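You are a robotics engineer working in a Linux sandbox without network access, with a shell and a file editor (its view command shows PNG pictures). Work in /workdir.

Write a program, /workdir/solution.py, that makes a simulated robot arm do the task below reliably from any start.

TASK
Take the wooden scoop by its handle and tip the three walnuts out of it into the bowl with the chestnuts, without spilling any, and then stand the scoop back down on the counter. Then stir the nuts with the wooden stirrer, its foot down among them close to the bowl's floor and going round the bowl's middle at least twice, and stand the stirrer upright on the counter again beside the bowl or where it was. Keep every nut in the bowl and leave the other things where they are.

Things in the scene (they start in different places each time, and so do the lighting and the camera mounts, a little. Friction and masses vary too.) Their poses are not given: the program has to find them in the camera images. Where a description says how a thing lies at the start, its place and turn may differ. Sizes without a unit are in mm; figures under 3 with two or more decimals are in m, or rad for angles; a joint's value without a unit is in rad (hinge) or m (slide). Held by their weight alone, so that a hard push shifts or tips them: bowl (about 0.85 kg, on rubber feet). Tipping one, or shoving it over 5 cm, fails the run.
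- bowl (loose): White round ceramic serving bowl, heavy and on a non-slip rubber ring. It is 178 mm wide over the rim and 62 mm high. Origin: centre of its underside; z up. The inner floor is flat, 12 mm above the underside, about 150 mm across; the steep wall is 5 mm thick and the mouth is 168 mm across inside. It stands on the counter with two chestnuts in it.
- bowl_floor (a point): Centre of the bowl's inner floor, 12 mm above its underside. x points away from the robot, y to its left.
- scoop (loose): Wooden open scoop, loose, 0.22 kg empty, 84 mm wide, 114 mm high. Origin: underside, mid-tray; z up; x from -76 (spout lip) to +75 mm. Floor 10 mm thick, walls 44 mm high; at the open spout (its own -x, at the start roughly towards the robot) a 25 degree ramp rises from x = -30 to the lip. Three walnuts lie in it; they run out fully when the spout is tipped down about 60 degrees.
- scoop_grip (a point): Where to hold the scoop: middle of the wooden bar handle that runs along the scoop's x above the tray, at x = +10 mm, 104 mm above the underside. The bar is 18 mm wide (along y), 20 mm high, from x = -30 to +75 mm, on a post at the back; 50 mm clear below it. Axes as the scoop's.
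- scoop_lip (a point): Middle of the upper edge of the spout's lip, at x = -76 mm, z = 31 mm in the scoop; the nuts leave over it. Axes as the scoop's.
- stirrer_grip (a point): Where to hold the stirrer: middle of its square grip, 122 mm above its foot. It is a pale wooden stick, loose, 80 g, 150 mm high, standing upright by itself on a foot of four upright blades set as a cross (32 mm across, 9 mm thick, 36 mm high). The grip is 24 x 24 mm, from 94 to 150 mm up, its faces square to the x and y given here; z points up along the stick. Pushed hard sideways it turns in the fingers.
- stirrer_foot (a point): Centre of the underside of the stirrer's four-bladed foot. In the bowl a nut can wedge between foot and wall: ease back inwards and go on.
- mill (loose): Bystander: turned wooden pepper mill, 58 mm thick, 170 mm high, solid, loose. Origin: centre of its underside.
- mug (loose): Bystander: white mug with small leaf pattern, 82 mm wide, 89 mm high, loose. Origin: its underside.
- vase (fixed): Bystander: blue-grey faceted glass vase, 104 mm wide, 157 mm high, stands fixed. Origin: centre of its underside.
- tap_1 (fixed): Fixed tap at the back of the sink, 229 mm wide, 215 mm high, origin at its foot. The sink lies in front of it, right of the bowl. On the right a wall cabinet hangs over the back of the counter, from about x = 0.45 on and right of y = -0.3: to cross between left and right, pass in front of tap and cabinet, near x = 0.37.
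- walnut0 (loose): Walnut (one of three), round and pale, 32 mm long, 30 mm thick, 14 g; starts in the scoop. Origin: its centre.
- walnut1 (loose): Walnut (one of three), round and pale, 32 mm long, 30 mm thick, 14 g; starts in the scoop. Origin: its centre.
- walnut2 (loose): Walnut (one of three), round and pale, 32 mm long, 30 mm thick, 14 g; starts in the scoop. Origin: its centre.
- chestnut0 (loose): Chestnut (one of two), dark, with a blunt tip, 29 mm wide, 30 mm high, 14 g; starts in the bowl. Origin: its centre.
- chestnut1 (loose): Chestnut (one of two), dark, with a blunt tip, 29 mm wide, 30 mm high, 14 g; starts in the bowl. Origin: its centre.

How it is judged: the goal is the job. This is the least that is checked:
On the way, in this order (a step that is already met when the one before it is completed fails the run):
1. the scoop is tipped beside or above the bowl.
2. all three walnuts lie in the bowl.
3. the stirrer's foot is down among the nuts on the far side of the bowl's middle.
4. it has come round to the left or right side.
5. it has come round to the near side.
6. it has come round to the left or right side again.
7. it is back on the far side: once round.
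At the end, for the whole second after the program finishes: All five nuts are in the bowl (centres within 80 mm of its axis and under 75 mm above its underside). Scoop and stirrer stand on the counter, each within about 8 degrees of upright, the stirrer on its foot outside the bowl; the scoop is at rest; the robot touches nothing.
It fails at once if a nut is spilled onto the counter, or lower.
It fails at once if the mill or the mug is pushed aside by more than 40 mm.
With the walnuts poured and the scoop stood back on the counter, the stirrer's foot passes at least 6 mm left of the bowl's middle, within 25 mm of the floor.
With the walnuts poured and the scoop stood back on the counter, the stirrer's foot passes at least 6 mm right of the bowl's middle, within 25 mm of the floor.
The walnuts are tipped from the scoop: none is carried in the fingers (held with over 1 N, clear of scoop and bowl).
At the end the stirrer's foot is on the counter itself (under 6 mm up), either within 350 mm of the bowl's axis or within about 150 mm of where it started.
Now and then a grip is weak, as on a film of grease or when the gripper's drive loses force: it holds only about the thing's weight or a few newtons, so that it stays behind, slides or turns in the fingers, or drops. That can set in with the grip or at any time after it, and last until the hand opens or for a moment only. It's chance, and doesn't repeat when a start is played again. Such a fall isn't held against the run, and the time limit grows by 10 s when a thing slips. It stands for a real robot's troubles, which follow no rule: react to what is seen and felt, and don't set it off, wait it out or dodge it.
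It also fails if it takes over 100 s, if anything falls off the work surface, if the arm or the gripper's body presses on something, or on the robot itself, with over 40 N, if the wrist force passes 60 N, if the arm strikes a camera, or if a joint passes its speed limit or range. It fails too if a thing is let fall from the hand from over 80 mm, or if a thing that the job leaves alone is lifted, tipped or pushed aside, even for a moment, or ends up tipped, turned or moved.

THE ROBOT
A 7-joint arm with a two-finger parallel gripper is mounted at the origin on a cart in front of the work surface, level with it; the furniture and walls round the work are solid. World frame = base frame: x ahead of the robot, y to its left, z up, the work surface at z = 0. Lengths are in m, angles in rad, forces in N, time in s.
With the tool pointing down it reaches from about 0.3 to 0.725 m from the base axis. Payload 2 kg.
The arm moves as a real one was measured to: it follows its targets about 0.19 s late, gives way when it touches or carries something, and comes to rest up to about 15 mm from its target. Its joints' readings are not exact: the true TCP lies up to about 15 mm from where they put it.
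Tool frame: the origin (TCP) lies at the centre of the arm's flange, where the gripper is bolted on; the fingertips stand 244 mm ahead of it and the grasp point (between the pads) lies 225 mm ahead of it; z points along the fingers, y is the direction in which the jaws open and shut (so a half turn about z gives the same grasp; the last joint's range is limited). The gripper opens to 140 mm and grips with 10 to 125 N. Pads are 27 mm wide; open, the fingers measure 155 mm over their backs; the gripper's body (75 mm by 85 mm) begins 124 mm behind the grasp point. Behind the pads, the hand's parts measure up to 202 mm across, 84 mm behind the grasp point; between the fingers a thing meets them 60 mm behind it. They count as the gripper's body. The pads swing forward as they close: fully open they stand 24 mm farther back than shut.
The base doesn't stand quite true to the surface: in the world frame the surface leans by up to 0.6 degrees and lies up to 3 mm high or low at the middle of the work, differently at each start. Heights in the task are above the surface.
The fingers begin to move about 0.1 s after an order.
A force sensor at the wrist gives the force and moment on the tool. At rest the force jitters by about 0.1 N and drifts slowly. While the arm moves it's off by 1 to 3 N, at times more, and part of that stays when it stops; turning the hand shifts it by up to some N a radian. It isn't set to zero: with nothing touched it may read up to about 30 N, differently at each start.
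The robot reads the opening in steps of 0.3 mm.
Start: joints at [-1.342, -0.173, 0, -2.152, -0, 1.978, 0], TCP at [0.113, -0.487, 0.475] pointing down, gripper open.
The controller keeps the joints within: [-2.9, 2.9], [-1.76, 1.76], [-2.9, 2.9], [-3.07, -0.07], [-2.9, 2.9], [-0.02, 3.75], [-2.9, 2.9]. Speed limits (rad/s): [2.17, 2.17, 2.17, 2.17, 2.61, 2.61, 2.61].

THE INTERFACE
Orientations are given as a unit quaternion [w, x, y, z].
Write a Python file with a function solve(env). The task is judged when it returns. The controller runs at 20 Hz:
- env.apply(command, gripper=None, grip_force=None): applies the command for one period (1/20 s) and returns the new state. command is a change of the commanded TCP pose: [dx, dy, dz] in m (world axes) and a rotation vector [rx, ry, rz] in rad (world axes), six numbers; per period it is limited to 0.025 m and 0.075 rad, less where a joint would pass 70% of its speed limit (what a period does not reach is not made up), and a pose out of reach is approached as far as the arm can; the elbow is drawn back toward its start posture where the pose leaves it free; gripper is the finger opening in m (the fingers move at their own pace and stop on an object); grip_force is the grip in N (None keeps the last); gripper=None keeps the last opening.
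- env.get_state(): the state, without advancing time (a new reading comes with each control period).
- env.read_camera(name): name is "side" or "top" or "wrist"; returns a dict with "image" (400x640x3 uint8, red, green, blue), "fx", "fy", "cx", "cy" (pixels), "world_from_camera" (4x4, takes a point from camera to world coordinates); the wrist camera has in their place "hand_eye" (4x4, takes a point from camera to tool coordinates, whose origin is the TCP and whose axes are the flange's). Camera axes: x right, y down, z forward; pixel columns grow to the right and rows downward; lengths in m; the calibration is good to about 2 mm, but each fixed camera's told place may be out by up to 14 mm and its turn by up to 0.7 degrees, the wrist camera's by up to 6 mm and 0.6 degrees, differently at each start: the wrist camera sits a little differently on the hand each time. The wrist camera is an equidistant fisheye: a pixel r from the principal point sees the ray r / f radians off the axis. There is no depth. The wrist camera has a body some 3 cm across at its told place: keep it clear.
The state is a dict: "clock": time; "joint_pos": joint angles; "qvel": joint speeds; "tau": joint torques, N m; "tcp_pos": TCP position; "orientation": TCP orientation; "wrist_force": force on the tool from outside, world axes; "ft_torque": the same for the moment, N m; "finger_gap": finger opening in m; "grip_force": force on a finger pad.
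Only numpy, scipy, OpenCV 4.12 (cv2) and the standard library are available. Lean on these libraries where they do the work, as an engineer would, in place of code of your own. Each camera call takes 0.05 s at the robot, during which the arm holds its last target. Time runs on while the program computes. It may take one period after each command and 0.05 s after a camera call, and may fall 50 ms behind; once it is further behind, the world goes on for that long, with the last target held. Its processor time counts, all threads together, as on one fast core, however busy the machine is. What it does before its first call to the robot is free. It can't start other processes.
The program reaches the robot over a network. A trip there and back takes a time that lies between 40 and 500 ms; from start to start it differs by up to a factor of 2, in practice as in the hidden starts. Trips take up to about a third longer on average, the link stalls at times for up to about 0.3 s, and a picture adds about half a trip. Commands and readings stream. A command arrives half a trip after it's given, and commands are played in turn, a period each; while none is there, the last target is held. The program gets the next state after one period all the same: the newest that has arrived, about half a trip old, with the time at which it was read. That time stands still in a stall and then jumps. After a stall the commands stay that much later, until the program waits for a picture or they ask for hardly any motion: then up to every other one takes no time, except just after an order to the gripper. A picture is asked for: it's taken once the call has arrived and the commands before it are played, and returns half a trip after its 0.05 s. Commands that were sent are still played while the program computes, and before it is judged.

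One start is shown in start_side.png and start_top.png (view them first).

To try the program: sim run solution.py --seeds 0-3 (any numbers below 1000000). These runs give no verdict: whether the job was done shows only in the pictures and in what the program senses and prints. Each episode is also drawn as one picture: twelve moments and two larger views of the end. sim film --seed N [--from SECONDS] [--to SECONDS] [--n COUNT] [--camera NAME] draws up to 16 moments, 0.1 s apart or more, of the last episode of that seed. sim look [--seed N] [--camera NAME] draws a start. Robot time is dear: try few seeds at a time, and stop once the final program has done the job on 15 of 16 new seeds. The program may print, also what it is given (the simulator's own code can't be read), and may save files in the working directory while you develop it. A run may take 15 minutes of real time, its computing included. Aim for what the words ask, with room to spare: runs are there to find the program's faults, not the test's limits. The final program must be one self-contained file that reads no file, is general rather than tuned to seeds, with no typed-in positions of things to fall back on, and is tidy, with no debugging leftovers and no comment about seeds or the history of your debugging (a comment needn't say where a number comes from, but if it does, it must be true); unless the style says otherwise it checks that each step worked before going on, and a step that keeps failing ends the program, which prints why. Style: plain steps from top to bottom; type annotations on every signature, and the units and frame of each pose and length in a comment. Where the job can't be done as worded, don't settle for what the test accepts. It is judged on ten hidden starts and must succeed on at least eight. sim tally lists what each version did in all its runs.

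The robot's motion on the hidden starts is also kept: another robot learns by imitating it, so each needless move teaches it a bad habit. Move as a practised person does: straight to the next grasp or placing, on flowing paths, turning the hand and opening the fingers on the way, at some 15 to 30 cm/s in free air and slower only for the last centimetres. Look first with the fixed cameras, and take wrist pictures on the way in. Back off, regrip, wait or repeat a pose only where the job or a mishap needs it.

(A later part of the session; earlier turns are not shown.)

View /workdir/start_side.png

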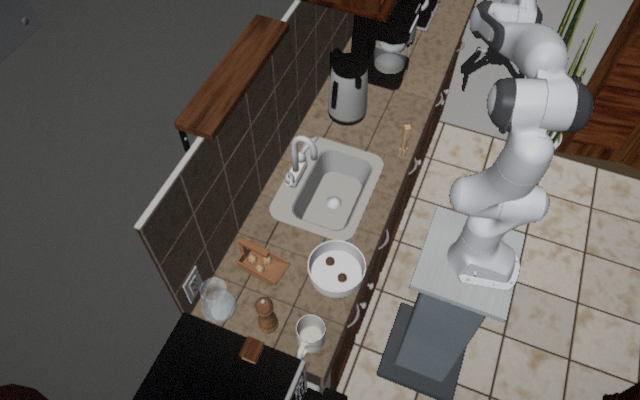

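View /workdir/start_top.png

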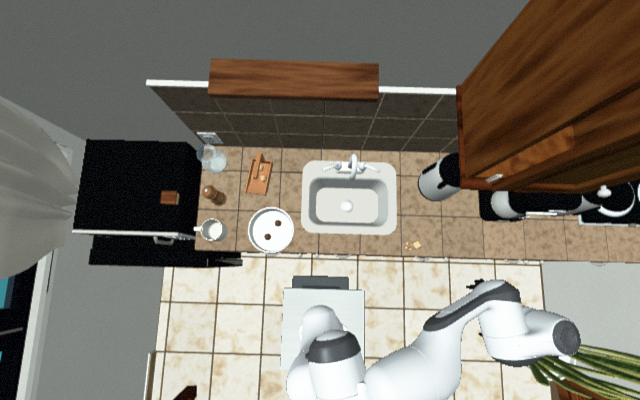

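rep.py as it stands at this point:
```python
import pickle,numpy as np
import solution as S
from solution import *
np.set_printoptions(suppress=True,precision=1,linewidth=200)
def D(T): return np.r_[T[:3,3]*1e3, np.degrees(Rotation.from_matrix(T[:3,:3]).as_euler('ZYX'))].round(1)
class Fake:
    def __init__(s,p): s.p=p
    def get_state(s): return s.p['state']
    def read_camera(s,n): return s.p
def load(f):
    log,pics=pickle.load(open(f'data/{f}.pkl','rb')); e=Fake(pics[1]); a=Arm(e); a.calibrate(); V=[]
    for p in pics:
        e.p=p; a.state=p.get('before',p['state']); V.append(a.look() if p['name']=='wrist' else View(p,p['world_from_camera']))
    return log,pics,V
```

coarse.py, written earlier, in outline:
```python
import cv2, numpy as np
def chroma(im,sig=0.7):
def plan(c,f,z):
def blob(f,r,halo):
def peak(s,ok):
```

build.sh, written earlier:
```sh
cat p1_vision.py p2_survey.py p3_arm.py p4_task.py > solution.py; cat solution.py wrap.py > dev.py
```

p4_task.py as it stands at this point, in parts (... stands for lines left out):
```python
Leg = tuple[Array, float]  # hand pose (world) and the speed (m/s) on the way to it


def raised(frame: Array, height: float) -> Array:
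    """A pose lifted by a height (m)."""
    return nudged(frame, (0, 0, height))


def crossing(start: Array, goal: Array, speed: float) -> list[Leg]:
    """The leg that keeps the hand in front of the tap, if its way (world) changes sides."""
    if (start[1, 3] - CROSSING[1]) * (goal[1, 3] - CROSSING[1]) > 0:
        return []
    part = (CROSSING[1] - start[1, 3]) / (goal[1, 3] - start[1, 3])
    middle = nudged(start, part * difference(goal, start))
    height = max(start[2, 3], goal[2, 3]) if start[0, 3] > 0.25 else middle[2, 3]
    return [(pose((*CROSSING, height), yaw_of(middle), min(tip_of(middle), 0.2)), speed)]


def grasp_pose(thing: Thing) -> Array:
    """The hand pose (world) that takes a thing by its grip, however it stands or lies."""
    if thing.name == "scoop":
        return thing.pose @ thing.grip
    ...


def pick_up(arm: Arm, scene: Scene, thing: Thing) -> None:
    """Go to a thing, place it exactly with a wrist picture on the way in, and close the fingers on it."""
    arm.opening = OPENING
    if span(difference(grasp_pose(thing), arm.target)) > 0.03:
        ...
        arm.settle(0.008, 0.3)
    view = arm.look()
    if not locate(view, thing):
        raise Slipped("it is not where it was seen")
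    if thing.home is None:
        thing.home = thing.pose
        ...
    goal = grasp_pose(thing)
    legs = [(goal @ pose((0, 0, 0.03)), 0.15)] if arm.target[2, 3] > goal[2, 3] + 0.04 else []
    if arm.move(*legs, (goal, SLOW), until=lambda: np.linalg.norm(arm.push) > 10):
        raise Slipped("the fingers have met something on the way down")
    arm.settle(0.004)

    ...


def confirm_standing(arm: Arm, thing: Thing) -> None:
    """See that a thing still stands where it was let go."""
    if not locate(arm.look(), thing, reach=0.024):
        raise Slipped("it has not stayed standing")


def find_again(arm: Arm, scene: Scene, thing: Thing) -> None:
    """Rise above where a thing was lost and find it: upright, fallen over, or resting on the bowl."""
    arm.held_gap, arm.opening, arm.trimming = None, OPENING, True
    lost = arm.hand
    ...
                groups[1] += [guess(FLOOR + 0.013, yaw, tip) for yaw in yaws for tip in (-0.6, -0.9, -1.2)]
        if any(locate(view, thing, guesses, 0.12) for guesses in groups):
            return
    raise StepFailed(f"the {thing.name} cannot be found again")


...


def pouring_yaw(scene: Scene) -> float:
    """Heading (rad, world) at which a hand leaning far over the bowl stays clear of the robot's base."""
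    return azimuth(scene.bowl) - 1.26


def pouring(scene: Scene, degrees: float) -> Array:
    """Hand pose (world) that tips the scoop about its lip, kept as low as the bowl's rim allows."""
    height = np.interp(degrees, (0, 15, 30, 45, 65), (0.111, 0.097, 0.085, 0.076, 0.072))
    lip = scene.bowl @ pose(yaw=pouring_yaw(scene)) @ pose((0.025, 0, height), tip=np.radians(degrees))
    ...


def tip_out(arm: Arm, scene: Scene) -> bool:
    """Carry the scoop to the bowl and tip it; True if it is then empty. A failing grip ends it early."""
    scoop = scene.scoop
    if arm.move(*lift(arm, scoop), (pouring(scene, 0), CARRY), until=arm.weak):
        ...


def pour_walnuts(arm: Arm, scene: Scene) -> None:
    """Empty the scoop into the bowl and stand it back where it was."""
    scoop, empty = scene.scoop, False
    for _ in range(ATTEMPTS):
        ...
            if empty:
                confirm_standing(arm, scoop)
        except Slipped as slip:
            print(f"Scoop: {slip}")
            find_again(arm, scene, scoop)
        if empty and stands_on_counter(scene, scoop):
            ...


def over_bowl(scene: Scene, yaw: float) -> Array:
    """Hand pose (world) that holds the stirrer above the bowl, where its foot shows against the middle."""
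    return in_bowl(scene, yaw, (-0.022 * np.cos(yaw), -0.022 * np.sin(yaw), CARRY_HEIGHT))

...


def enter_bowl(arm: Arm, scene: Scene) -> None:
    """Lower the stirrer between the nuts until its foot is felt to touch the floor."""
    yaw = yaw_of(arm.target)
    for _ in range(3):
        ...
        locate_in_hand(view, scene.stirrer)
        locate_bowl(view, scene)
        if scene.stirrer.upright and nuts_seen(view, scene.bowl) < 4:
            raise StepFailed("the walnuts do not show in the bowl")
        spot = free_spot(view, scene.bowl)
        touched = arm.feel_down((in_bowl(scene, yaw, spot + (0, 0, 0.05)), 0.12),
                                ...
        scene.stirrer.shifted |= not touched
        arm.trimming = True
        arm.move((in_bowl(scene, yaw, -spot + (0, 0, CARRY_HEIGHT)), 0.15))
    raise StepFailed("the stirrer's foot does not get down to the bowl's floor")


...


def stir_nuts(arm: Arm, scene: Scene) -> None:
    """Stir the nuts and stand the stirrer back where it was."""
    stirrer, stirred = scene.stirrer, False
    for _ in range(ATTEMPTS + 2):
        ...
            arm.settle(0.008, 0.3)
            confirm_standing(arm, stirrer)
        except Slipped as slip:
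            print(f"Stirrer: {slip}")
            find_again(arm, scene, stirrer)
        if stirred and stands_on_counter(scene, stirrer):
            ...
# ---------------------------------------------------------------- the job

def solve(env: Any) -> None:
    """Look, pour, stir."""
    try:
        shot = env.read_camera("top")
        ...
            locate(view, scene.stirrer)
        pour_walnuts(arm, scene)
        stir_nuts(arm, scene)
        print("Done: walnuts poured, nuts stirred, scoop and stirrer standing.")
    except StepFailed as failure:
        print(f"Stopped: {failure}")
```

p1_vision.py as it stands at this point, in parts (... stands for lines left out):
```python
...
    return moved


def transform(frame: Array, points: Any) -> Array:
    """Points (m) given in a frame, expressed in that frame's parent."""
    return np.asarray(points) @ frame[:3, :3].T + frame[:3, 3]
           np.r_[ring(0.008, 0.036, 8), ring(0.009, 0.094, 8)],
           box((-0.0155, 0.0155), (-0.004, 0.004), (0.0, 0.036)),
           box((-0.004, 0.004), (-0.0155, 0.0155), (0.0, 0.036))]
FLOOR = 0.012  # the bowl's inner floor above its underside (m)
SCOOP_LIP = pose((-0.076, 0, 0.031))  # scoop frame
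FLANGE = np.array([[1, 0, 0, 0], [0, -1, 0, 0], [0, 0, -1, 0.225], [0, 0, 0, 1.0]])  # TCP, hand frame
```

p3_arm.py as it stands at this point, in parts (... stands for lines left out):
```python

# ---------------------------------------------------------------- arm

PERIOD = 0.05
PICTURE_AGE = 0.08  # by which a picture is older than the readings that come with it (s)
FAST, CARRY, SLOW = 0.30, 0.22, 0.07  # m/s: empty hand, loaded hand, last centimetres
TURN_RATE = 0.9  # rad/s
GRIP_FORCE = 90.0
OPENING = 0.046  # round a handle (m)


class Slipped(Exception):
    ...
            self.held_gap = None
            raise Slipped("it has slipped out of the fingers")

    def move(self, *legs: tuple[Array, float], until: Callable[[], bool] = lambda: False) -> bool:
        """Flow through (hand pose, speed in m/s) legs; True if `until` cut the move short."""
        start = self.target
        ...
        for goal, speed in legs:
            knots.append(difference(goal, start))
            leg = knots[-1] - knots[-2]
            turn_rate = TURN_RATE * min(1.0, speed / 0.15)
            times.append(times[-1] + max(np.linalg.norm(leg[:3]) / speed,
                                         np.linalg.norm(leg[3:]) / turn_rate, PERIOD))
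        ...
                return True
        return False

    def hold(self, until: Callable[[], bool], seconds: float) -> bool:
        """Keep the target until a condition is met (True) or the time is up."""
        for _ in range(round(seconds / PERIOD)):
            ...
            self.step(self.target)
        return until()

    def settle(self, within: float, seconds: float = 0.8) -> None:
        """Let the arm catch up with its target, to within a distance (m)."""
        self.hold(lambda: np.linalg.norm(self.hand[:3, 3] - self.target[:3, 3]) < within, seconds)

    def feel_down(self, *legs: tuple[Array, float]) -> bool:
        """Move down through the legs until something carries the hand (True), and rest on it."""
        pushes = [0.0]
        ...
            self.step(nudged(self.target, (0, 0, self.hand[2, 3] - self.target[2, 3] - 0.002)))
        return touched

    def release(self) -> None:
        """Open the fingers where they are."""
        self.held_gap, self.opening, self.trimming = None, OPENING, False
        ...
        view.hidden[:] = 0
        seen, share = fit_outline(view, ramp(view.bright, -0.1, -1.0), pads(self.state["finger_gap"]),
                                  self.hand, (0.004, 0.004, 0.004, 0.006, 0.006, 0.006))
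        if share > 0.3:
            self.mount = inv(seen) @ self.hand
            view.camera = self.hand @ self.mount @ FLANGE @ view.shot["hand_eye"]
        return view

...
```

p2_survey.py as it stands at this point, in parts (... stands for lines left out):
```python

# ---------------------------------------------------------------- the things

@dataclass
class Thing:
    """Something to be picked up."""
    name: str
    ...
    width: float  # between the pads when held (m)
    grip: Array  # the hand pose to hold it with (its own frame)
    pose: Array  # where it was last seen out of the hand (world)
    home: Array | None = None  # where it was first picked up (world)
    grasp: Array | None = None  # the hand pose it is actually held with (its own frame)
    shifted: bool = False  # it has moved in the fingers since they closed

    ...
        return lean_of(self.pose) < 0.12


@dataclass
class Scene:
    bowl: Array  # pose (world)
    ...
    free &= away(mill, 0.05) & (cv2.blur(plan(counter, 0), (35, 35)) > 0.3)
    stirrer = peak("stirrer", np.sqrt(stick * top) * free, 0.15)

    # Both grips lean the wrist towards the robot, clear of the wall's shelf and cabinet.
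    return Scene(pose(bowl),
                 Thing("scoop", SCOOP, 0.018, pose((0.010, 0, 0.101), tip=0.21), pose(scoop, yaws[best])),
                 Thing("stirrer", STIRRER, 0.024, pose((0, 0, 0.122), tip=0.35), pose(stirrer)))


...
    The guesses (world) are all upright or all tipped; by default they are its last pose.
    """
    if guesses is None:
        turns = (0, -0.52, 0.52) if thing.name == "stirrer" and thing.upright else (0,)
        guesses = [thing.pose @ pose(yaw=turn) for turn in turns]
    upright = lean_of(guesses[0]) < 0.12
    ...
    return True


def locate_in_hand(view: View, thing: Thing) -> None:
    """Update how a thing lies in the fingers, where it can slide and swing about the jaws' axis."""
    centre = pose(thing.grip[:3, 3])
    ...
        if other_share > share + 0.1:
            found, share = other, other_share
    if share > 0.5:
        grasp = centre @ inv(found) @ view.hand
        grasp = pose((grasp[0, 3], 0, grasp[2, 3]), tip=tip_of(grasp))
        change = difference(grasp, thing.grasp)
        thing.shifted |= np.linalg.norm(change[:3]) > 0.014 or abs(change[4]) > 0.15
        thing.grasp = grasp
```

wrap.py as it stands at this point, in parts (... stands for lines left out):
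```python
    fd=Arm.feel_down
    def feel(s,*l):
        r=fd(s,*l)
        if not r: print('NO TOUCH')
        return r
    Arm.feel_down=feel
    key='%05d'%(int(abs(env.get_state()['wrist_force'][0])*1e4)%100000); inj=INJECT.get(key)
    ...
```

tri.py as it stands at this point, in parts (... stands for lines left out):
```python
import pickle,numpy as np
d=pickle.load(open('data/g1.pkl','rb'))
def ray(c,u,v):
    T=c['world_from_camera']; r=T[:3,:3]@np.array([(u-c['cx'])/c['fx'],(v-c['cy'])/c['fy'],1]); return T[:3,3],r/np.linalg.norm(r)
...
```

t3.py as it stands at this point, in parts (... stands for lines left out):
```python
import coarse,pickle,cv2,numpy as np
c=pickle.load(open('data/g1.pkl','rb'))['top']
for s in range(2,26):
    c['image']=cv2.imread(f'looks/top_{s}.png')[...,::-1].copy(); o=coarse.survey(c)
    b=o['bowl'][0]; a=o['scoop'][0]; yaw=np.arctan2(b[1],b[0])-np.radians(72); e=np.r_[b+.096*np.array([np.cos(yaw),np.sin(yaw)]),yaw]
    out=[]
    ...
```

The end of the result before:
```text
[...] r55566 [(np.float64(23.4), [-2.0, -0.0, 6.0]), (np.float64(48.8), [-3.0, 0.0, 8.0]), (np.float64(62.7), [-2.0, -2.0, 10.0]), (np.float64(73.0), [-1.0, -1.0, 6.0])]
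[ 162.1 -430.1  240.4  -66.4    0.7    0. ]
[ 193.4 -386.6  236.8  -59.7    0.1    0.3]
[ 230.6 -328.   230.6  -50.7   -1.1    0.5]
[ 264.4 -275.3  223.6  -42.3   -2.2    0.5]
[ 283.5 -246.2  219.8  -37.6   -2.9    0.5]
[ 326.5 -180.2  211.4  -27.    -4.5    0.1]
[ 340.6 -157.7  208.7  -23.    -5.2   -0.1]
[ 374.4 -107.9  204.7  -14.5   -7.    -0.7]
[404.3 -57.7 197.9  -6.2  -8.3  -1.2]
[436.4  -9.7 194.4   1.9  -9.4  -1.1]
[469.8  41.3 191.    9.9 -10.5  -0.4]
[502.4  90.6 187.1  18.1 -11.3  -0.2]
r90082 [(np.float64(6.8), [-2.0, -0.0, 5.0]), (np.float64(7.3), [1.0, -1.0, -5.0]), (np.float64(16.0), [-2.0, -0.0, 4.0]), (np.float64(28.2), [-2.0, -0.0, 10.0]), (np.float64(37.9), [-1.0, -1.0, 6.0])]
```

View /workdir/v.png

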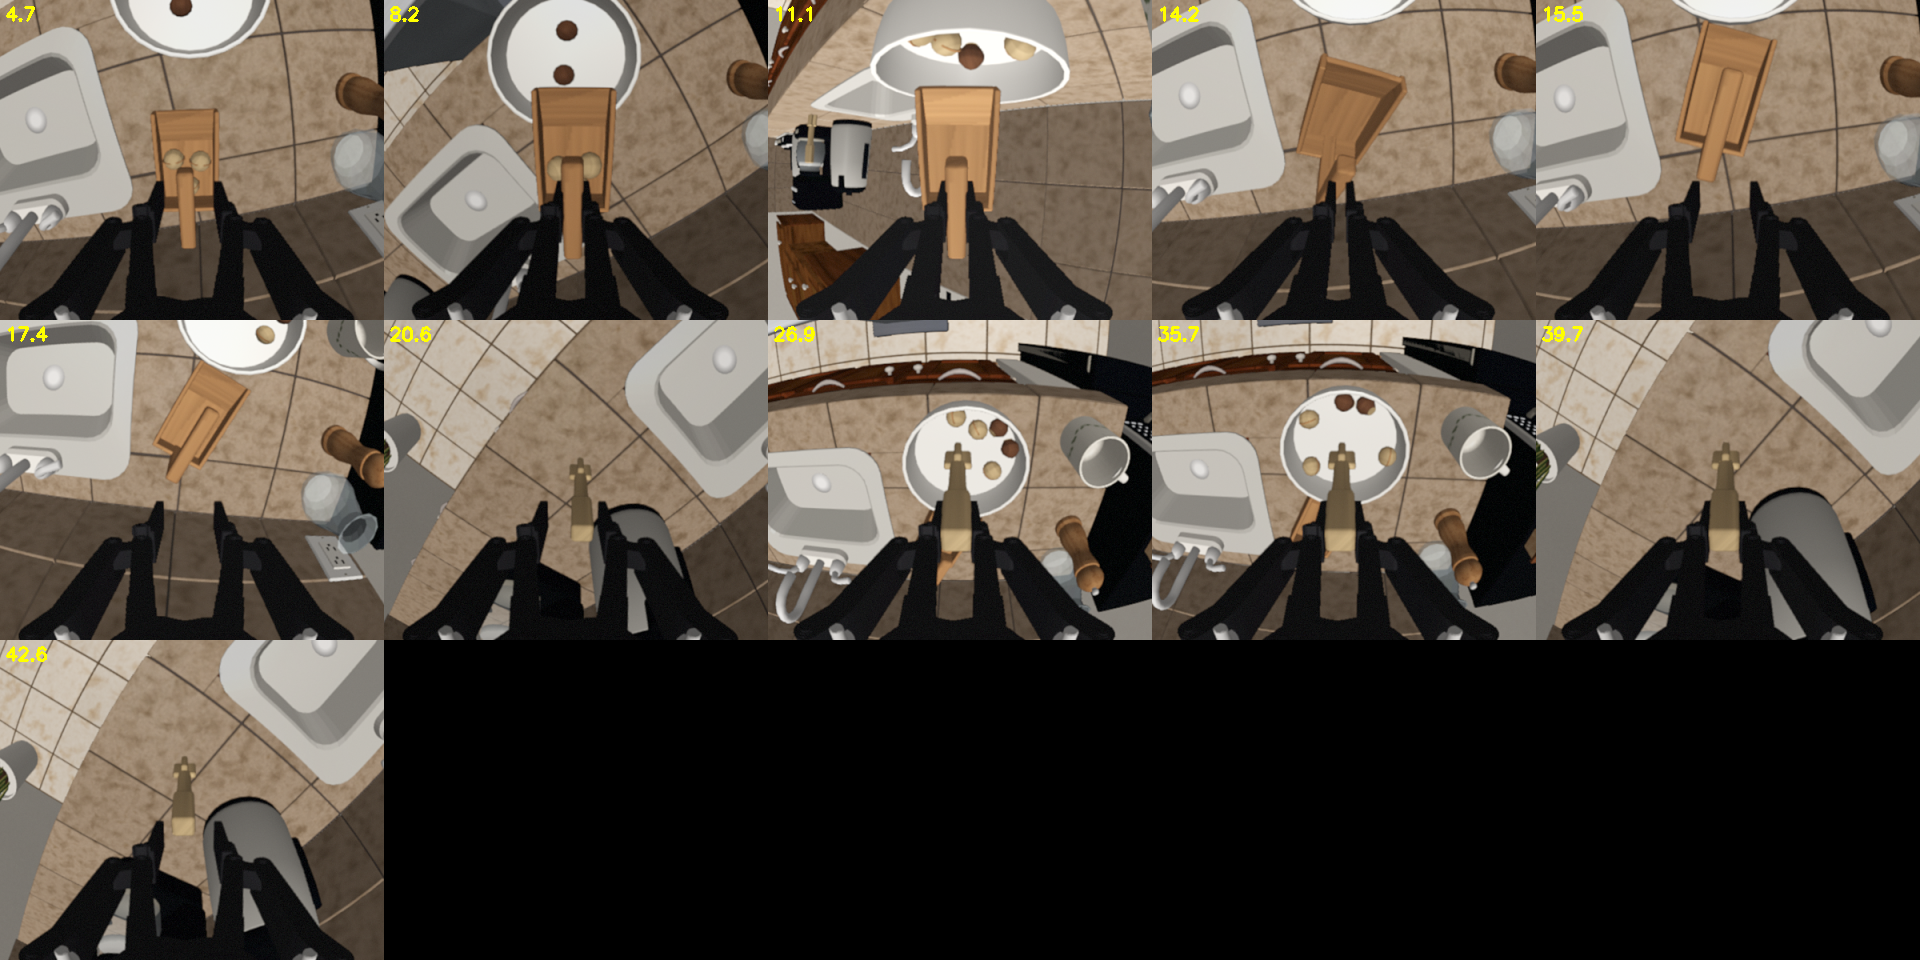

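```bash
cd /workdir; cat > p4_task.py <<'E'


# ---------------------------------------------------------------- picking up and putting down

CARRY_HEIGHT = 0.082  # of a carried thing's underside above the counter: it clears the bowl's rim (m)
CROSSING = (0.38, -0.10)  # the way between left and right, in front of tap and cabinet (m, world)


def crossing(start: Array, goal: Array, speed: float) -> list[Leg]:
    """The leg that keeps the hand in front of the tap, if its way between two poses (world) passes it."""
    if (start[1, 3] - CROSSING[1]) * (goal[1, 3] - CROSSING[1]) >= 0:
        return []
    middle = nudged(start, difference(goal, start) * (CROSSING[1] - start[1, 3]) / (goal[1, 3] - start[1, 3]))
    return [(pose((*CROSSING, middle[2, 3]), yaw_of(middle), min(tip_of(middle), 0.2)), speed)]


def grasp_pose(scene: Scene, thing: Thing) -> Array:
    """The hand pose (world) that takes a thing by its grip, however it stands or lies."""
    if thing is scene.scoop:
        return thing.pose @ thing.grip
    if thing.upright:
        # Of its four faces, come from the one that leans the wrist away from the wall and the cabinet.
        liked = max(0.7 * azimuth(thing.pose), -0.2)
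        quarters = round(wrapped(liked - yaw_of(thing.pose)) / (np.pi / 2))
        thing.pose = thing.pose @ pose(yaw=quarters * np.pi / 2)
        return thing.pose @ thing.grip
    # Fallen over: come from above, and keep the fingertips off the rim, bowl floor or counter below.
    hand = thing.pose @ pose(thing.grip[:3, 3], tip=np.clip(lean_of(thing.pose), 0.35, 1.2))
    off_centre = apart(hand, scene.bowl)
    below = scene.bowl[2, 3] + (FLOOR if off_centre < 0.062 else RIM if off_centre < 0.108 else 0.0)
    yaw = azimuth(hand) + np.clip(wrapped(yaw_of(hand) - azimuth(hand)), -2.7, 2.7)  # the last joint's range
    return pose((*hand[:2, 3], max(hand[2, 3], below + 0.024)), yaw, tip_of(hand))


def pick_up(arm: Arm, scene: Scene, thing: Thing) -> None:
    """Go to a thing, place it exactly with a wrist picture on the way in, and close the fingers on it."""
    arm.opening = OPENING
    goal = grasp_pose(scene, thing)
    if span(difference(goal, arm.target)) > 0.03:
        hover = goal @ pose((-0.010, 0, 0.068))
        legs = [(arm.target @ pose((0, 0, 0.095)), CARRY)] if arm.target[2, 3] < 0.17 else []
        legs += crossing(legs[0][0] if legs else arm.target, hover, FAST)
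        arm.move(*legs, (hover @ pose((-0.012, 0, 0.012)), FAST), (hover, NEAR))
        arm.settle(0.008, 0.3)

    view = arm.look()
    if not locate(view, thing):
        raise Slipped("it is not where it was seen")
    if thing.grasp is None and thing is scene.scoop:  # this picture also shows its neighbours
        locate_bowl(view, scene)
        if scene.stirrer.pose[1, 3] > 0:
            locate(view, scene.stirrer)

    goal = grasp_pose(scene, thing)
    if thing.grasp is None:
        thing.home = thing.pose
    legs = [(goal @ pose((0, 0, 0.03)), NEAR)] if arm.target[2, 3] > goal[2, 3] + 0.04 else []
    if arm.move(*legs, (goal, SLOW), until=lambda: np.linalg.norm(arm.push) > 10):
        raise Slipped("the fingers have met something on the way down")
    arm.settle(0.004, 0.8)
    thing.grasp, thing.shifted = squared(inv(thing.pose) @ arm.hand), False
    arm.close(thing.width)


def lift(arm: Arm, thing: Thing, height: float = CARRY_HEIGHT) -> list[Leg]:
    """The legs that take a held thing straight up until its underside is at a height (m), if it is lower."""
    lowest = transform(arm.target @ inv(thing.grasp), np.concatenate(thing.parts))[:, 2].min()
    rise = thing.home[2, 3] + height - lowest
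    return [(raised(arm.target, 0.2 * rise), NEAR), (raised(arm.target, rise), CARRY)] if rise > 0.012 else []


def holding(thing: Thing, place: Array) -> Array:
    """The hand pose that holds a thing at a place (both world), leaning no more than there is room for."""
    hand = place @ thing.grasp
    return pose(hand[:3, 3], yaw_of(hand), np.clip(tip_of(hand), 0.05, 1.05))


def put_down(arm: Arm, thing: Thing, place: Array, legs: list[Leg]) -> None:
    """Carry a thing along the legs and on to a place (world), stand it there by feel and let go."""
    goal = holding(thing, place)
    if apart(arm.target, goal) > 0.02:
        above = raised(goal, CARRY_HEIGHT)
        legs = legs + crossing(legs[-1][0] if legs else arm.target, above, CARRY) + [(above, CARRY)]
    if legs or arm.target[2, 3] > goal[2, 3] + 0.03:
        arm.move(*legs, (raised(goal, 0.025), NEAR))
    locate_in_hand(arm.look(), thing)
    goal = holding(thing, place)
    arm.feel_down((raised(goal, min(0.012, arm.target[2, 3] - goal[2, 3])), SLOW), (raised(goal, -0.03), FEEL))
    let_go(arm, thing, place[2, 3])


def let_go(arm: Arm, thing: Thing, height: float) -> None:
    """Open the fingers on a thing that stands on a surface at a height (m, world)."""
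    left = arm.hand @ inv(thing.grasp)
    thing.pose = pose((*left[:2, 3], height), yaw_of(left))
    arm.release()


def confirm_standing(arm: Arm, thing: Thing) -> None:
    """See that a thing still stands where it was let go."""
    if not locate(arm.look(), thing, reach=0.024):
        raise Slipped("it has not stayed standing")


def resting_poses(scene: Scene, thing: Thing, lost: Array) -> list[list[Array]]:
    """How a thing may lie under the hand pose where it was lost: upright poses, then tipped ones (world)."""
    def guess(height: float, yaw: float, tip: float = 0.0) -> Array:
        """The thing with its origin at a height (m) above the counter and its middle under the hand."""
        frame = pose((*lost[:2, 3], scene.bowl[2, 3] + height), yaw, tip)
        return nudged(frame, -0.07 * frame[:3, 2] * (1, 1, 0))

    off_centre = apart(lost, scene.bowl)
    if thing is scene.scoop:
        yaws = yaw_of(lost) + np.arange(-0.9, 1.0, 0.3)
        upright, fallen = [guess(0, yaw) for yaw in yaws], []
        on_bowl = [guess(height, yaw, tip) for yaw in yaws[1:-1] for height in (0.03, 0.06)
                   for tip in (-0.5, -0.25, 0, 0.25, 0.5, 0.75)]
    else:
        yaws = np.arange(-np.pi, np.pi, np.pi / 12)
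        upright = [guess(FLOOR if off_centre < 0.07 else 0, yaw) for yaw in STIRRER_TURNS]
        fallen = [guess(0.015, yaw, -np.pi / 2) for yaw in yaws]
        on_bowl = [guess(FLOOR + 0.013, yaw, tip) for yaw in yaws for tip in (-0.8, -1.2, -1.5)]
    tipped = fallen + (on_bowl if off_centre < 0.18 else [])
    return [upright, tipped] if tipped else [upright]


def find_again(arm: Arm, scene: Scene, thing: Thing) -> None:
    """Rise above where a thing was lost and find it: upright, fallen over, or resting on the bowl."""
    arm.held_gap, arm.opening, arm.trimming = None, OPENING, True
    lost, height = arm.hand, 0.235  # hand pose, and its height for the search (m), both world
    for back in (0.0, 0.06):
        above = pose((min(lost[0, 3], 0.60) - back, lost[1, 3], height), 0.4 * azimuth(lost), 0.25)
        arm.move((raised(arm.target, height - arm.target[2, 3]), CARRY), (above, CARRY))
        arm.settle(0.006, 0.5)
        view = arm.look()
        if apart(lost, scene.bowl) < 0.18:
            locate_bowl(view, scene)
        if any(locate(view, thing, guesses, 0.12) for guesses in resting_poses(scene, thing, lost)):
            return
    raise StepFailed(f"the {thing.name} cannot be found again")


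def is_put_away(scene: Scene, thing: Thing) -> bool:
    """Whether a thing was last seen upright on the counter, beside the bowl or where it came from."""
    on_counter = thing.upright and thing.pose[2, 3] < scene.bowl[2, 3] + 0.02
    return on_counter and (0.095 < apart(thing.pose, scene.bowl) < 0.3 or apart(thing.pose, thing.home) < 0.06)


# ---------------------------------------------------------------- pouring

POUR_ATTEMPTS = 4
FULL_TIP = 66  # degrees


def pouring_yaw(scene: Scene) -> float:
    """Heading (rad, world) at which a hand leaning far over the bowl stays clear of the robot's base."""
    return azimuth(scene.bowl) - 1.26


def pouring(scene: Scene, degrees: float) -> Array:
    """Hand pose (world) that tips the scoop about its lip, kept as low as the bowl's rim allows."""
    height = np.interp(degrees, (0, 15, 30, 45, 65), (0.111, 0.097, 0.085, 0.076, 0.072))  # lip above counter (m)
    lip = scene.bowl @ pose(yaw=pouring_yaw(scene)) @ pose((0.025, 0, height), tip=np.radians(degrees))
    hand = lip @ inv(SCOOP_LIP) @ scene.scoop.grasp
    return pose(hand[:3, 3], yaw_of(hand), min(tip_of(hand), 1.42))  # the last joint's range ends soon after


def tip_out(arm: Arm, scene: Scene) -> bool:
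    """Carry the scoop to the bowl and tip it; True if it is then empty. A failing grip ends it early."""
    scoop = scene.scoop
    if arm.move(*lift(arm, scoop), (pouring(scene, 0), CARRY), until=arm.weak):
        return False
    locate_in_hand(arm.look(), scoop)
    if scoop.shifted:
        return False

    # Slowest where the nuts start to roll.
    stages = ((12, NEAR), (22, 0.08), (32, 0.08), (42, 0.08), (54, 0.12), (FULL_TIP, 0.12))  # degrees, m/s
    arm.move(*[(pouring(scene, degrees), speed) for degrees, speed in stages], until=arm.weak)
    arm.settle(0.008, 0.3)
    view = arm.look()
    locate_in_hand(view, scoop)
    if walnuts_left(view, scoop) and not scoop.shifted and not arm.weak():
        arm.move((pouring(scene, 45), CARRY), (pouring(scene, FULL_TIP + 4), CARRY))  # rock a stuck one loose
        arm.settle(0.003, 0.8)
        view = arm.look()
        locate_in_hand(view, scoop)
    if not walnuts_left(view, scoop):
        return True
    arm.move((raised(pouring(scene, 0), 0.01), CARRY))  # level again while still over the bowl
    return False


def pour_walnuts(arm: Arm, scene: Scene) -> None:
    """Empty the scoop into the bowl and stand it back where it was."""
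    scoop, empty = scene.scoop, False
    for _ in range(POUR_ATTEMPTS):
        try:
            pick_up(arm, scene, scoop)
            empty = empty or tip_out(arm, scene)
            at_home = apart(arm.target, holding(scoop, scoop.home)) <= 0.02
            put_down(arm, scoop, scoop.home, [] if at_home else lift(arm, scoop, CARRY_HEIGHT + 0.013))
            if empty:
                confirm_standing(arm, scoop)
            else:
                print("Scoop: not emptied with this grip, taking a new one")
        except Slipped as slip:
            print(f"Scoop: {slip}")
            find_again(arm, scene, scoop)
        if empty and is_put_away(scene, scoop):
            return
    raise StepFailed(f"the scoop is not emptied and back on the counter after {POUR_ATTEMPTS} attempts")


# ---------------------------------------------------------------- stirring

STIR_ATTEMPTS = 6
STIR_RADIUS = 0.039  # of the foot's circle: wide enough to push nuts that lie at the wall (m)
STIR_HEIGHT = 0.007  # of the foot above the bowl's floor (m)
STIR_RATE = 3.2  # rad/s
STIR_TURNS = 2.3


def in_bowl(scene: Scene, yaw: float, foot: Any) -> Array:
    """Hand pose (world) that holds the stirrer upright with its foot at a point (m, bowl frame)."""
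    return pose(scene.bowl[:3, 3] + foot, yaw) @ scene.stirrer.grasp


def over_bowl(scene: Scene, yaw: float) -> Array:
    """Hand pose (world) that holds the stirrer above the bowl, where its foot shows against the middle."""
    return in_bowl(scene, yaw, (-0.022 * np.cos(yaw), -0.022 * np.sin(yaw), CARRY_HEIGHT))


def foot_of(arm: Arm, scene: Scene) -> Array:
    """Where the held stirrer's foot is (m, bowl frame)."""
    return (arm.hand @ inv(scene.stirrer.grasp))[:3, 3] - scene.bowl[:3, 3]


def carry_to_bowl(arm: Arm, scene: Scene) -> bool:
    """Bring the stirrer upright over the bowl; False if the grip fails while it is being lifted."""
    stirrer = scene.stirrer
    if not stirrer.upright:
        high = raised(arm.target, 0.23 - arm.target[2, 3])
        over = raised(over_bowl(scene, pouring_yaw(scene)), 0.02)
        if abs(wrapped(yaw_of(high) - azimuth(high))) > 1.5:  # unwind the last joint first
            arm.move((high, CARRY), (pose(high[:3, 3], 0.0), CARRY))
            high = arm.target
        arm.move((high, CARRY), *crossing(high, over, CARRY),
                 (pose((*over[:2, 3], high[2, 3]), yaw_of(over), 0.2), CARRY), (over, CARRY))
        return True
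    legs = lift(arm, stirrer)
    over = over_bowl(scene, np.clip(yaw_of(arm.target), 0.0, 0.9))
    legs += crossing(legs[-1][0] if legs else arm.target, over, CARRY) + [(over, CARRY)]
    return not arm.move(*legs, until=lambda: arm.weak() and apart(arm.target, stirrer.pose) < 0.015)


def enter_bowl(arm: Arm, scene: Scene) -> None:
    """Lower the stirrer between the nuts until its foot is felt to touch the floor."""
    stirrer, yaw = scene.stirrer, yaw_of(arm.target)
    for _ in range(3):
        arm.settle(0.008, 0.3)
        view = arm.look()
        locate_in_hand(view, stirrer)
        locate_bowl(view, scene)
        if stirrer.upright and nuts_seen(view, scene.bowl) < 4:
            raise StepFailed("the walnuts do not show in the bowl")
        spot = free_spot(view, scene.bowl)
        arm.feel_down((in_bowl(scene, yaw, spot + (0, 0, 0.05)), 0.12),
                      (in_bowl(scene, yaw, spot + (0, 0, -0.025)), 0.045))
        above_floor = foot_of(arm, scene)[2] - FLOOR  # as far as the arm's readings go (m)
        stirrer.shifted |= above_floor < -0.02  # it has been pushed up through the fingers
        if above_floor < 0.012:
            return
        arm.trimming = True
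        arm.move((over_bowl(scene, yaw), NEAR))  # it has come down on a nut
    raise StepFailed("the stirrer's foot does not get down to the bowl's floor")


def circle(arm: Arm, scene: Scene) -> bool:
    """Stir, starting with the foot on the floor; True once the arm's readings show enough turns.

    If the grip fails or the foot sticks, the foot is put back on the floor.
    """
    yaw, foot = yaw_of(arm.target), foot_of(arm, scene)
    floor = height = foot[2]  # m, bowl frame
    radius, angle, rate, turned = np.hypot(*foot[:2]), np.arctan2(foot[1], foot[0]), 0.0, 0.0
    arm.trimming = True
    for _ in range(round(10 / PERIOD)):
        # Ease inwards off a wedged nut, and upwards off one under the foot.
        push = arm.push
        radius = max(radius - 0.003, 0.012) if np.hypot(*push[:2]) > 5 else min(radius + 0.0012, STIR_RADIUS)
        height += 0.002 if push[2] > 5 else np.clip(floor + STIR_HEIGHT - height, -0.002, 0.003)
        rate = min(rate + 0.4, STIR_RATE)
        angle += rate * PERIOD
        arm.step(in_bowl(scene, yaw, (radius * np.cos(angle), radius * np.sin(angle), height)))
        before, foot = foot, foot_of(arm, scene)
        if foot[2] < floor + 0.02:
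            turned += wrapped(np.arctan2(foot[1], foot[0]) - np.arctan2(before[1], before[0]))
        if turned > STIR_TURNS * 2 * np.pi:
            return True
        if arm.weak():
            break
    arm.move((in_bowl(scene, yaw, (0, 0, floor + STIR_HEIGHT)), SLOW))
    arm.feel_down((in_bowl(scene, yaw, (0, 0, floor - 0.012)), FEEL))
    return False


def stir(arm: Arm, scene: Scene, needed: bool) -> bool:
    """Take the stirrer into the bowl, stir if needed and lift it out; False if it needs a new grip first."""
    stirrer = scene.stirrer
    if not carry_to_bowl(arm, scene):
        put_down(arm, stirrer, stirrer.pose, [])
        return False
    enter_bowl(arm, scene)
    if stirrer.upright and not stirrer.shifted and not arm.weak() and needed and circle(arm, scene):
        arm.move((over_bowl(scene, yaw_of(arm.target)), NEAR))
        locate_in_hand(arm.look(), stirrer)
        if not stirrer.shifted:
            return True
        enter_bowl(arm, scene)  # the foot was not where it was taken to be, so the turns do not count
    let_go(arm, stirrer, scene.bowl[2, 3] + FLOOR)
    return False


def stir_nuts(arm: Arm, scene: Scene) -> None:
    """Stir the nuts and stand the stirrer back where it was."""
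    stirrer, stirred = scene.stirrer, False
    for _ in range(STIR_ATTEMPTS):
        try:
            pick_up(arm, scene, stirrer)
            if not stirred or not stirrer.upright:  # a fallen stirrer is stood up in the bowl
                if not stir(arm, scene):
                    print("Stirrer: taking a new grip")
                    continue
                stirred = True
            put_down(arm, stirrer, stirrer.home, lift(arm, stirrer))
            arm.move((arm.target @ pose((0, 0, 0.07)), NEAR))
            arm.settle(0.008, 0.3)
            confirm_standing(arm, stirrer)
        except Slipped as slip:
            print(f"Stirrer: {slip}")
            find_again(arm, scene, stirrer)
        if stirred and is_put_away(scene, stirrer):
            return
    raise StepFailed(f"the nuts are not stirred and the stirrer put back after {STIR_ATTEMPTS} attempts")


# ---------------------------------------------------------------- the job

def solve(env: Any) -> None:
    """Look, pour, stir."""
    try:
        shot = env.read_camera("top")
        scene = survey(View(shot, shot["world_from_camera"]))
        arm = Arm(env)
        view = arm.calibrate()
        if scene.stirrer.pose[1, 3] < 0:  # on the right it shows in this first wrist picture
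            locate(view, scene.stirrer)
        pour_walnuts(arm, scene)
        stir_nuts(arm, scene)
        print("Done: walnuts poured, nuts stirred, scoop and stirrer standing.")
    except StepFailed as failure:
        print(f"Stopped: {failure}")
E
python3 - <<'E'
def sub(f,a,b):
    s=open(f).read(); assert a in s,a; open(f,'w').write(s.replace(a,b))
sub('p4_task.py','''def stir(arm: Arm, scene: Scene, needed: bool) -> bool:
    """Take the stirrer into the bowl, stir if needed and lift it out; False if it needs a new grip first."""''','''def stir(arm: Arm, scene: Scene) -> bool:
    """Take the stirrer into the bowl, stir and lift it out; False if it was stood down for a new grip."""''')
sub('p4_task.py',' and needed and',' and')
sub('p1_vision.py','FLOOR = 0.012  # the bowl\'s inner floor above its underside (m)','FLOOR, RIM = 0.012, 0.062  # heights in the bowl frame (m)')
sub('p1_vision.py','''def transform(''','''def raised(frame: Array, height: float) -> Array:
    """A pose lifted by a height (m)."""
    return nudged(frame, (0, 0, height))


def span(change: Array) -> float:
    """Size (m) of a shift and turn, the turn counted at a hand's length."""
    return float(np.linalg.norm(change * (1, 1, 1, 0.2, 0.2, 0.2)))


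def transform(''')
s=open('p3_arm.py').read(); s=s[:s.index('\n\ndef span')]
s=s.replace("FAST, CARRY, SLOW = 0.30, 0.22, 0.07  # m/s: empty hand, loaded hand, last centimetres","FAST, CARRY = 0.30, 0.24  # in free air, with an empty and a loaded hand (m/s)\nNEAR, SLOW, FEEL = 0.15, 0.07, 0.035  # close to things, over the last centimetres, into contact (m/s)")
s=s.replace("GRIP_FORCE = 90.0\n","GRIP_FORCE = 90.0  # N\n").replace("PERIOD = 0.05\n","PERIOD = 0.05  # s\n")
s=s.replace("OPENING = 0.046  # round a handle (m)\n","OPENING = 0.046  # of the fingers round a handle (m)\nLeg = tuple[Array, float]  # hand pose (world) and the speed (m/s) on the way to it\n").replace("*legs: tuple[Array, float]","*legs: Leg").replace("speed / 0.15","speed / NEAR").replace("seconds: float = 0.8","seconds: float")
a=s.index("    def feel_down"); b=s.index("    def release")
s=s[:a]+'''    def feel_down(self, *legs: Leg) -> None:
        """Move down through the legs, but only until something bears the hand; then rest on it."""
        pushes = [0.0]

        def touching() -> bool:
            pushes.append(self.push[2])
            return min(pushes[-2:]) > 3.0

        if self.move(*legs, until=touching) or self.hold(touching, 0.3):
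            self.trimming = False
            self.step(raised(self.target, self.hand[2, 3] - self.target[2, 3] - 0.002))

    def close(self, width: float) -> None:
        """Close the fingers and check that they hold something of a width (m)."""
        self.opening, self.trimming = 0.0, False
        self.hold(lambda: self.state["grip_force"] > 4.0, 1.2)
        self.hold(lambda: not self.weak(), 0.35)
        self.trimming = True
        if abs(self.state["finger_gap"] - width) > 0.008:
            raise Slipped("the fingers have not closed on its grip")
        self.held_gap = min(self.state["finger_gap"], width)

'''+s[b:]
s=s.replace('''        if share > 0.3:
            self.mount = inv(seen) @ self.hand
            view.camera''','''        if share > 0.3:  # half of the pads' outline is lost against the fingers; else the told place stays
            self.mount = inv(seen) @ self.hand
            view.camera''')
open('p3_arm.py','w').write(s)
sub('p2_survey.py','''    home: Array | None = None  # where it was first picked up (world)
''','''    home: Array  # where it stood before it was first picked up (world)
''')
sub('p2_survey.py','''    return Scene(pose(bowl),
                 Thing("scoop", SCOOP, 0.018, pose((0.010, 0, 0.101), tip=0.21), pose(scoop, yaws[best])),
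                 Thing("stirrer", STIRRER, 0.024, pose((0, 0, 0.122), tip=0.35), pose(stirrer)))''','''    scoop, stirrer = pose(scoop, yaws[best]), pose(stirrer)
    return Scene(pose(bowl), Thing("scoop", SCOOP, 0.018, SCOOP_GRIP, scoop, scoop),
                 Thing("stirrer", STIRRER, 0.024, STIRRER_GRIP, stirrer, stirrer))''')
sub('p2_survey.py','''    # Both grips lean the wrist towards the robot, clear of the wall's shelf and cabinet.
''','')
sub('p2_survey.py','''@dataclass
class Thing''','''# Hand poses in each thing's own frame. Both lean the wrist away from the wall's shelf and cabinet.
SCOOP_GRIP = pose((0.010, 0, 0.100), tip=0.21)
STIRRER_GRIP = pose((0, 0, 0.122), tip=0.35)
STIRRER_TURNS = (0.0, -0.52, 0.52)  # guesses (rad) that cover its four-fold symmetry


@dataclass
class Thing''')
sub('p2_survey.py','turns = (0, -0.52, 0.52) if','turns = STIRRER_TURNS if')
sub('p2_survey.py','''        grasp = centre @ inv(found) @ view.hand
        grasp = pose((grasp[0, 3], 0, grasp[2, 3]), tip=tip_of(grasp))
''','''        grasp = squared(centre @ inv(found) @ view.hand)
''')
sub('p2_survey.py','''def locate_in_hand''','''def squared(grasp: Array) -> Array:
    """A hand pose in a thing's frame, once the pads have centred the thing and squared it up."""
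    return pose((grasp[0, 3], 0, grasp[2, 3]), tip=tip_of(grasp))


def locate_in_hand''')
s=open('wrap.py').read()
s=s.replace("        if not r: print('NO TOUCH')\n","        if s.trimming: print('NO TOUCH')\n")
open('wrap.py','w').write(s)
E
sh build.sh
for s in $(seq 26 85); do (p=$(sim look --seed $s --camera top | awk '{print $2}'); mv $p looks/top_$s.png) ; done
cat > t6.py <<'E'
from rep import *
import coarse
c=pickle.load(open('data/g1.pkl','rb'))['top']; ims=[]
class A: pass
rows=[]
for s in range(2,86):
    c['image']=cv2.imread(f'looks/top_{s}.png')[...,::-1].copy(); v=View(c,c['world_from_camera'])
    try: sc=survey(v)
    except StepFailed as e: print(s,e); continue
    o=coarse.survey(c); t=sc.scoop; t.grasp=t.grip; a=A(); a.target=pouring(sc,66)
    P=np.concatenate([p[i]+(p[j]-p[i])*k for p in SCOOP[:1] for i in range(12) for j in range(i) for k in np.linspace(0,1,6)[:,None]]).reshape(-1,3)
    def clear(T0,T1):
        d=[]
        for f in np.linspace(0,1,21):
            Q=transform(nudged(T0,f*difference(T1,T0))@inv(t.grasp),P)
            d.append(min(np.maximum(np.hypot(*(Q[:,:2]-p[:2]).T)-r,Q[:,2]-h).min() for p,r,h in ((o['mill'][0],.029,.17),(sc.stirrer.pose[:2,3],.017,.15))))
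        return np.array(d)*1e3
    ab=raised(t.home@t.grasp,CARRY_HEIGHT); b=clear(lift(a,t,.095)[-1][0],ab); f=clear(ab,pouring(sc,0))
    rows.append((s,round(f[0]),round(f.min()),round(b.min())))
    im=c['image'][130:275,175:465,::-1].copy()
    for T,col in ((sc.bowl,(255,0,0)),(t.pose,(0,255,0)),(raised(sc.stirrer.pose,.15),(0,0,255))): cv2.circle(im,tuple((v.project(T[:3,3])-(175,130)).round().astype(int)),7,col,1)
    if s>25: ims.append(im)
print(sorted(rows,key=lambda r:r[3])[:14]); print(sorted(rows,key=lambda r:r[2])[:8])
cv2.imwrite('v.png',np.vstack([np.hstack(ims[i:i+6]) for i in range(0,len(ims)-5,6)]))
E
python3 t6.py
```

View /workdir/v.png

```text
[(82, 44, 33, 26), (81, 28, 28, 28), (65, 30, 30, 30), (11, 32, 32, 32), (22, 32, 32, 32), (39, 37, 37, 37), (54, 37, 37, 37), (83, 41, 41, 41), (3, 42, 42, 42), (84, 42, 42, 42), (13, 48, 47, 43), (24, 46, 46, 46), (61, 49, 49, 49), (37, 67, 57, 53)]
[(81, 28, 28, 28), (65, 30, 30, 30), (11, 32, 32, 32), (22, 32, 32, 32), (82, 44, 33, 26), (39, 37, 37, 37), (54, 37, 37, 37), (83, 41, 41, 41)]
```

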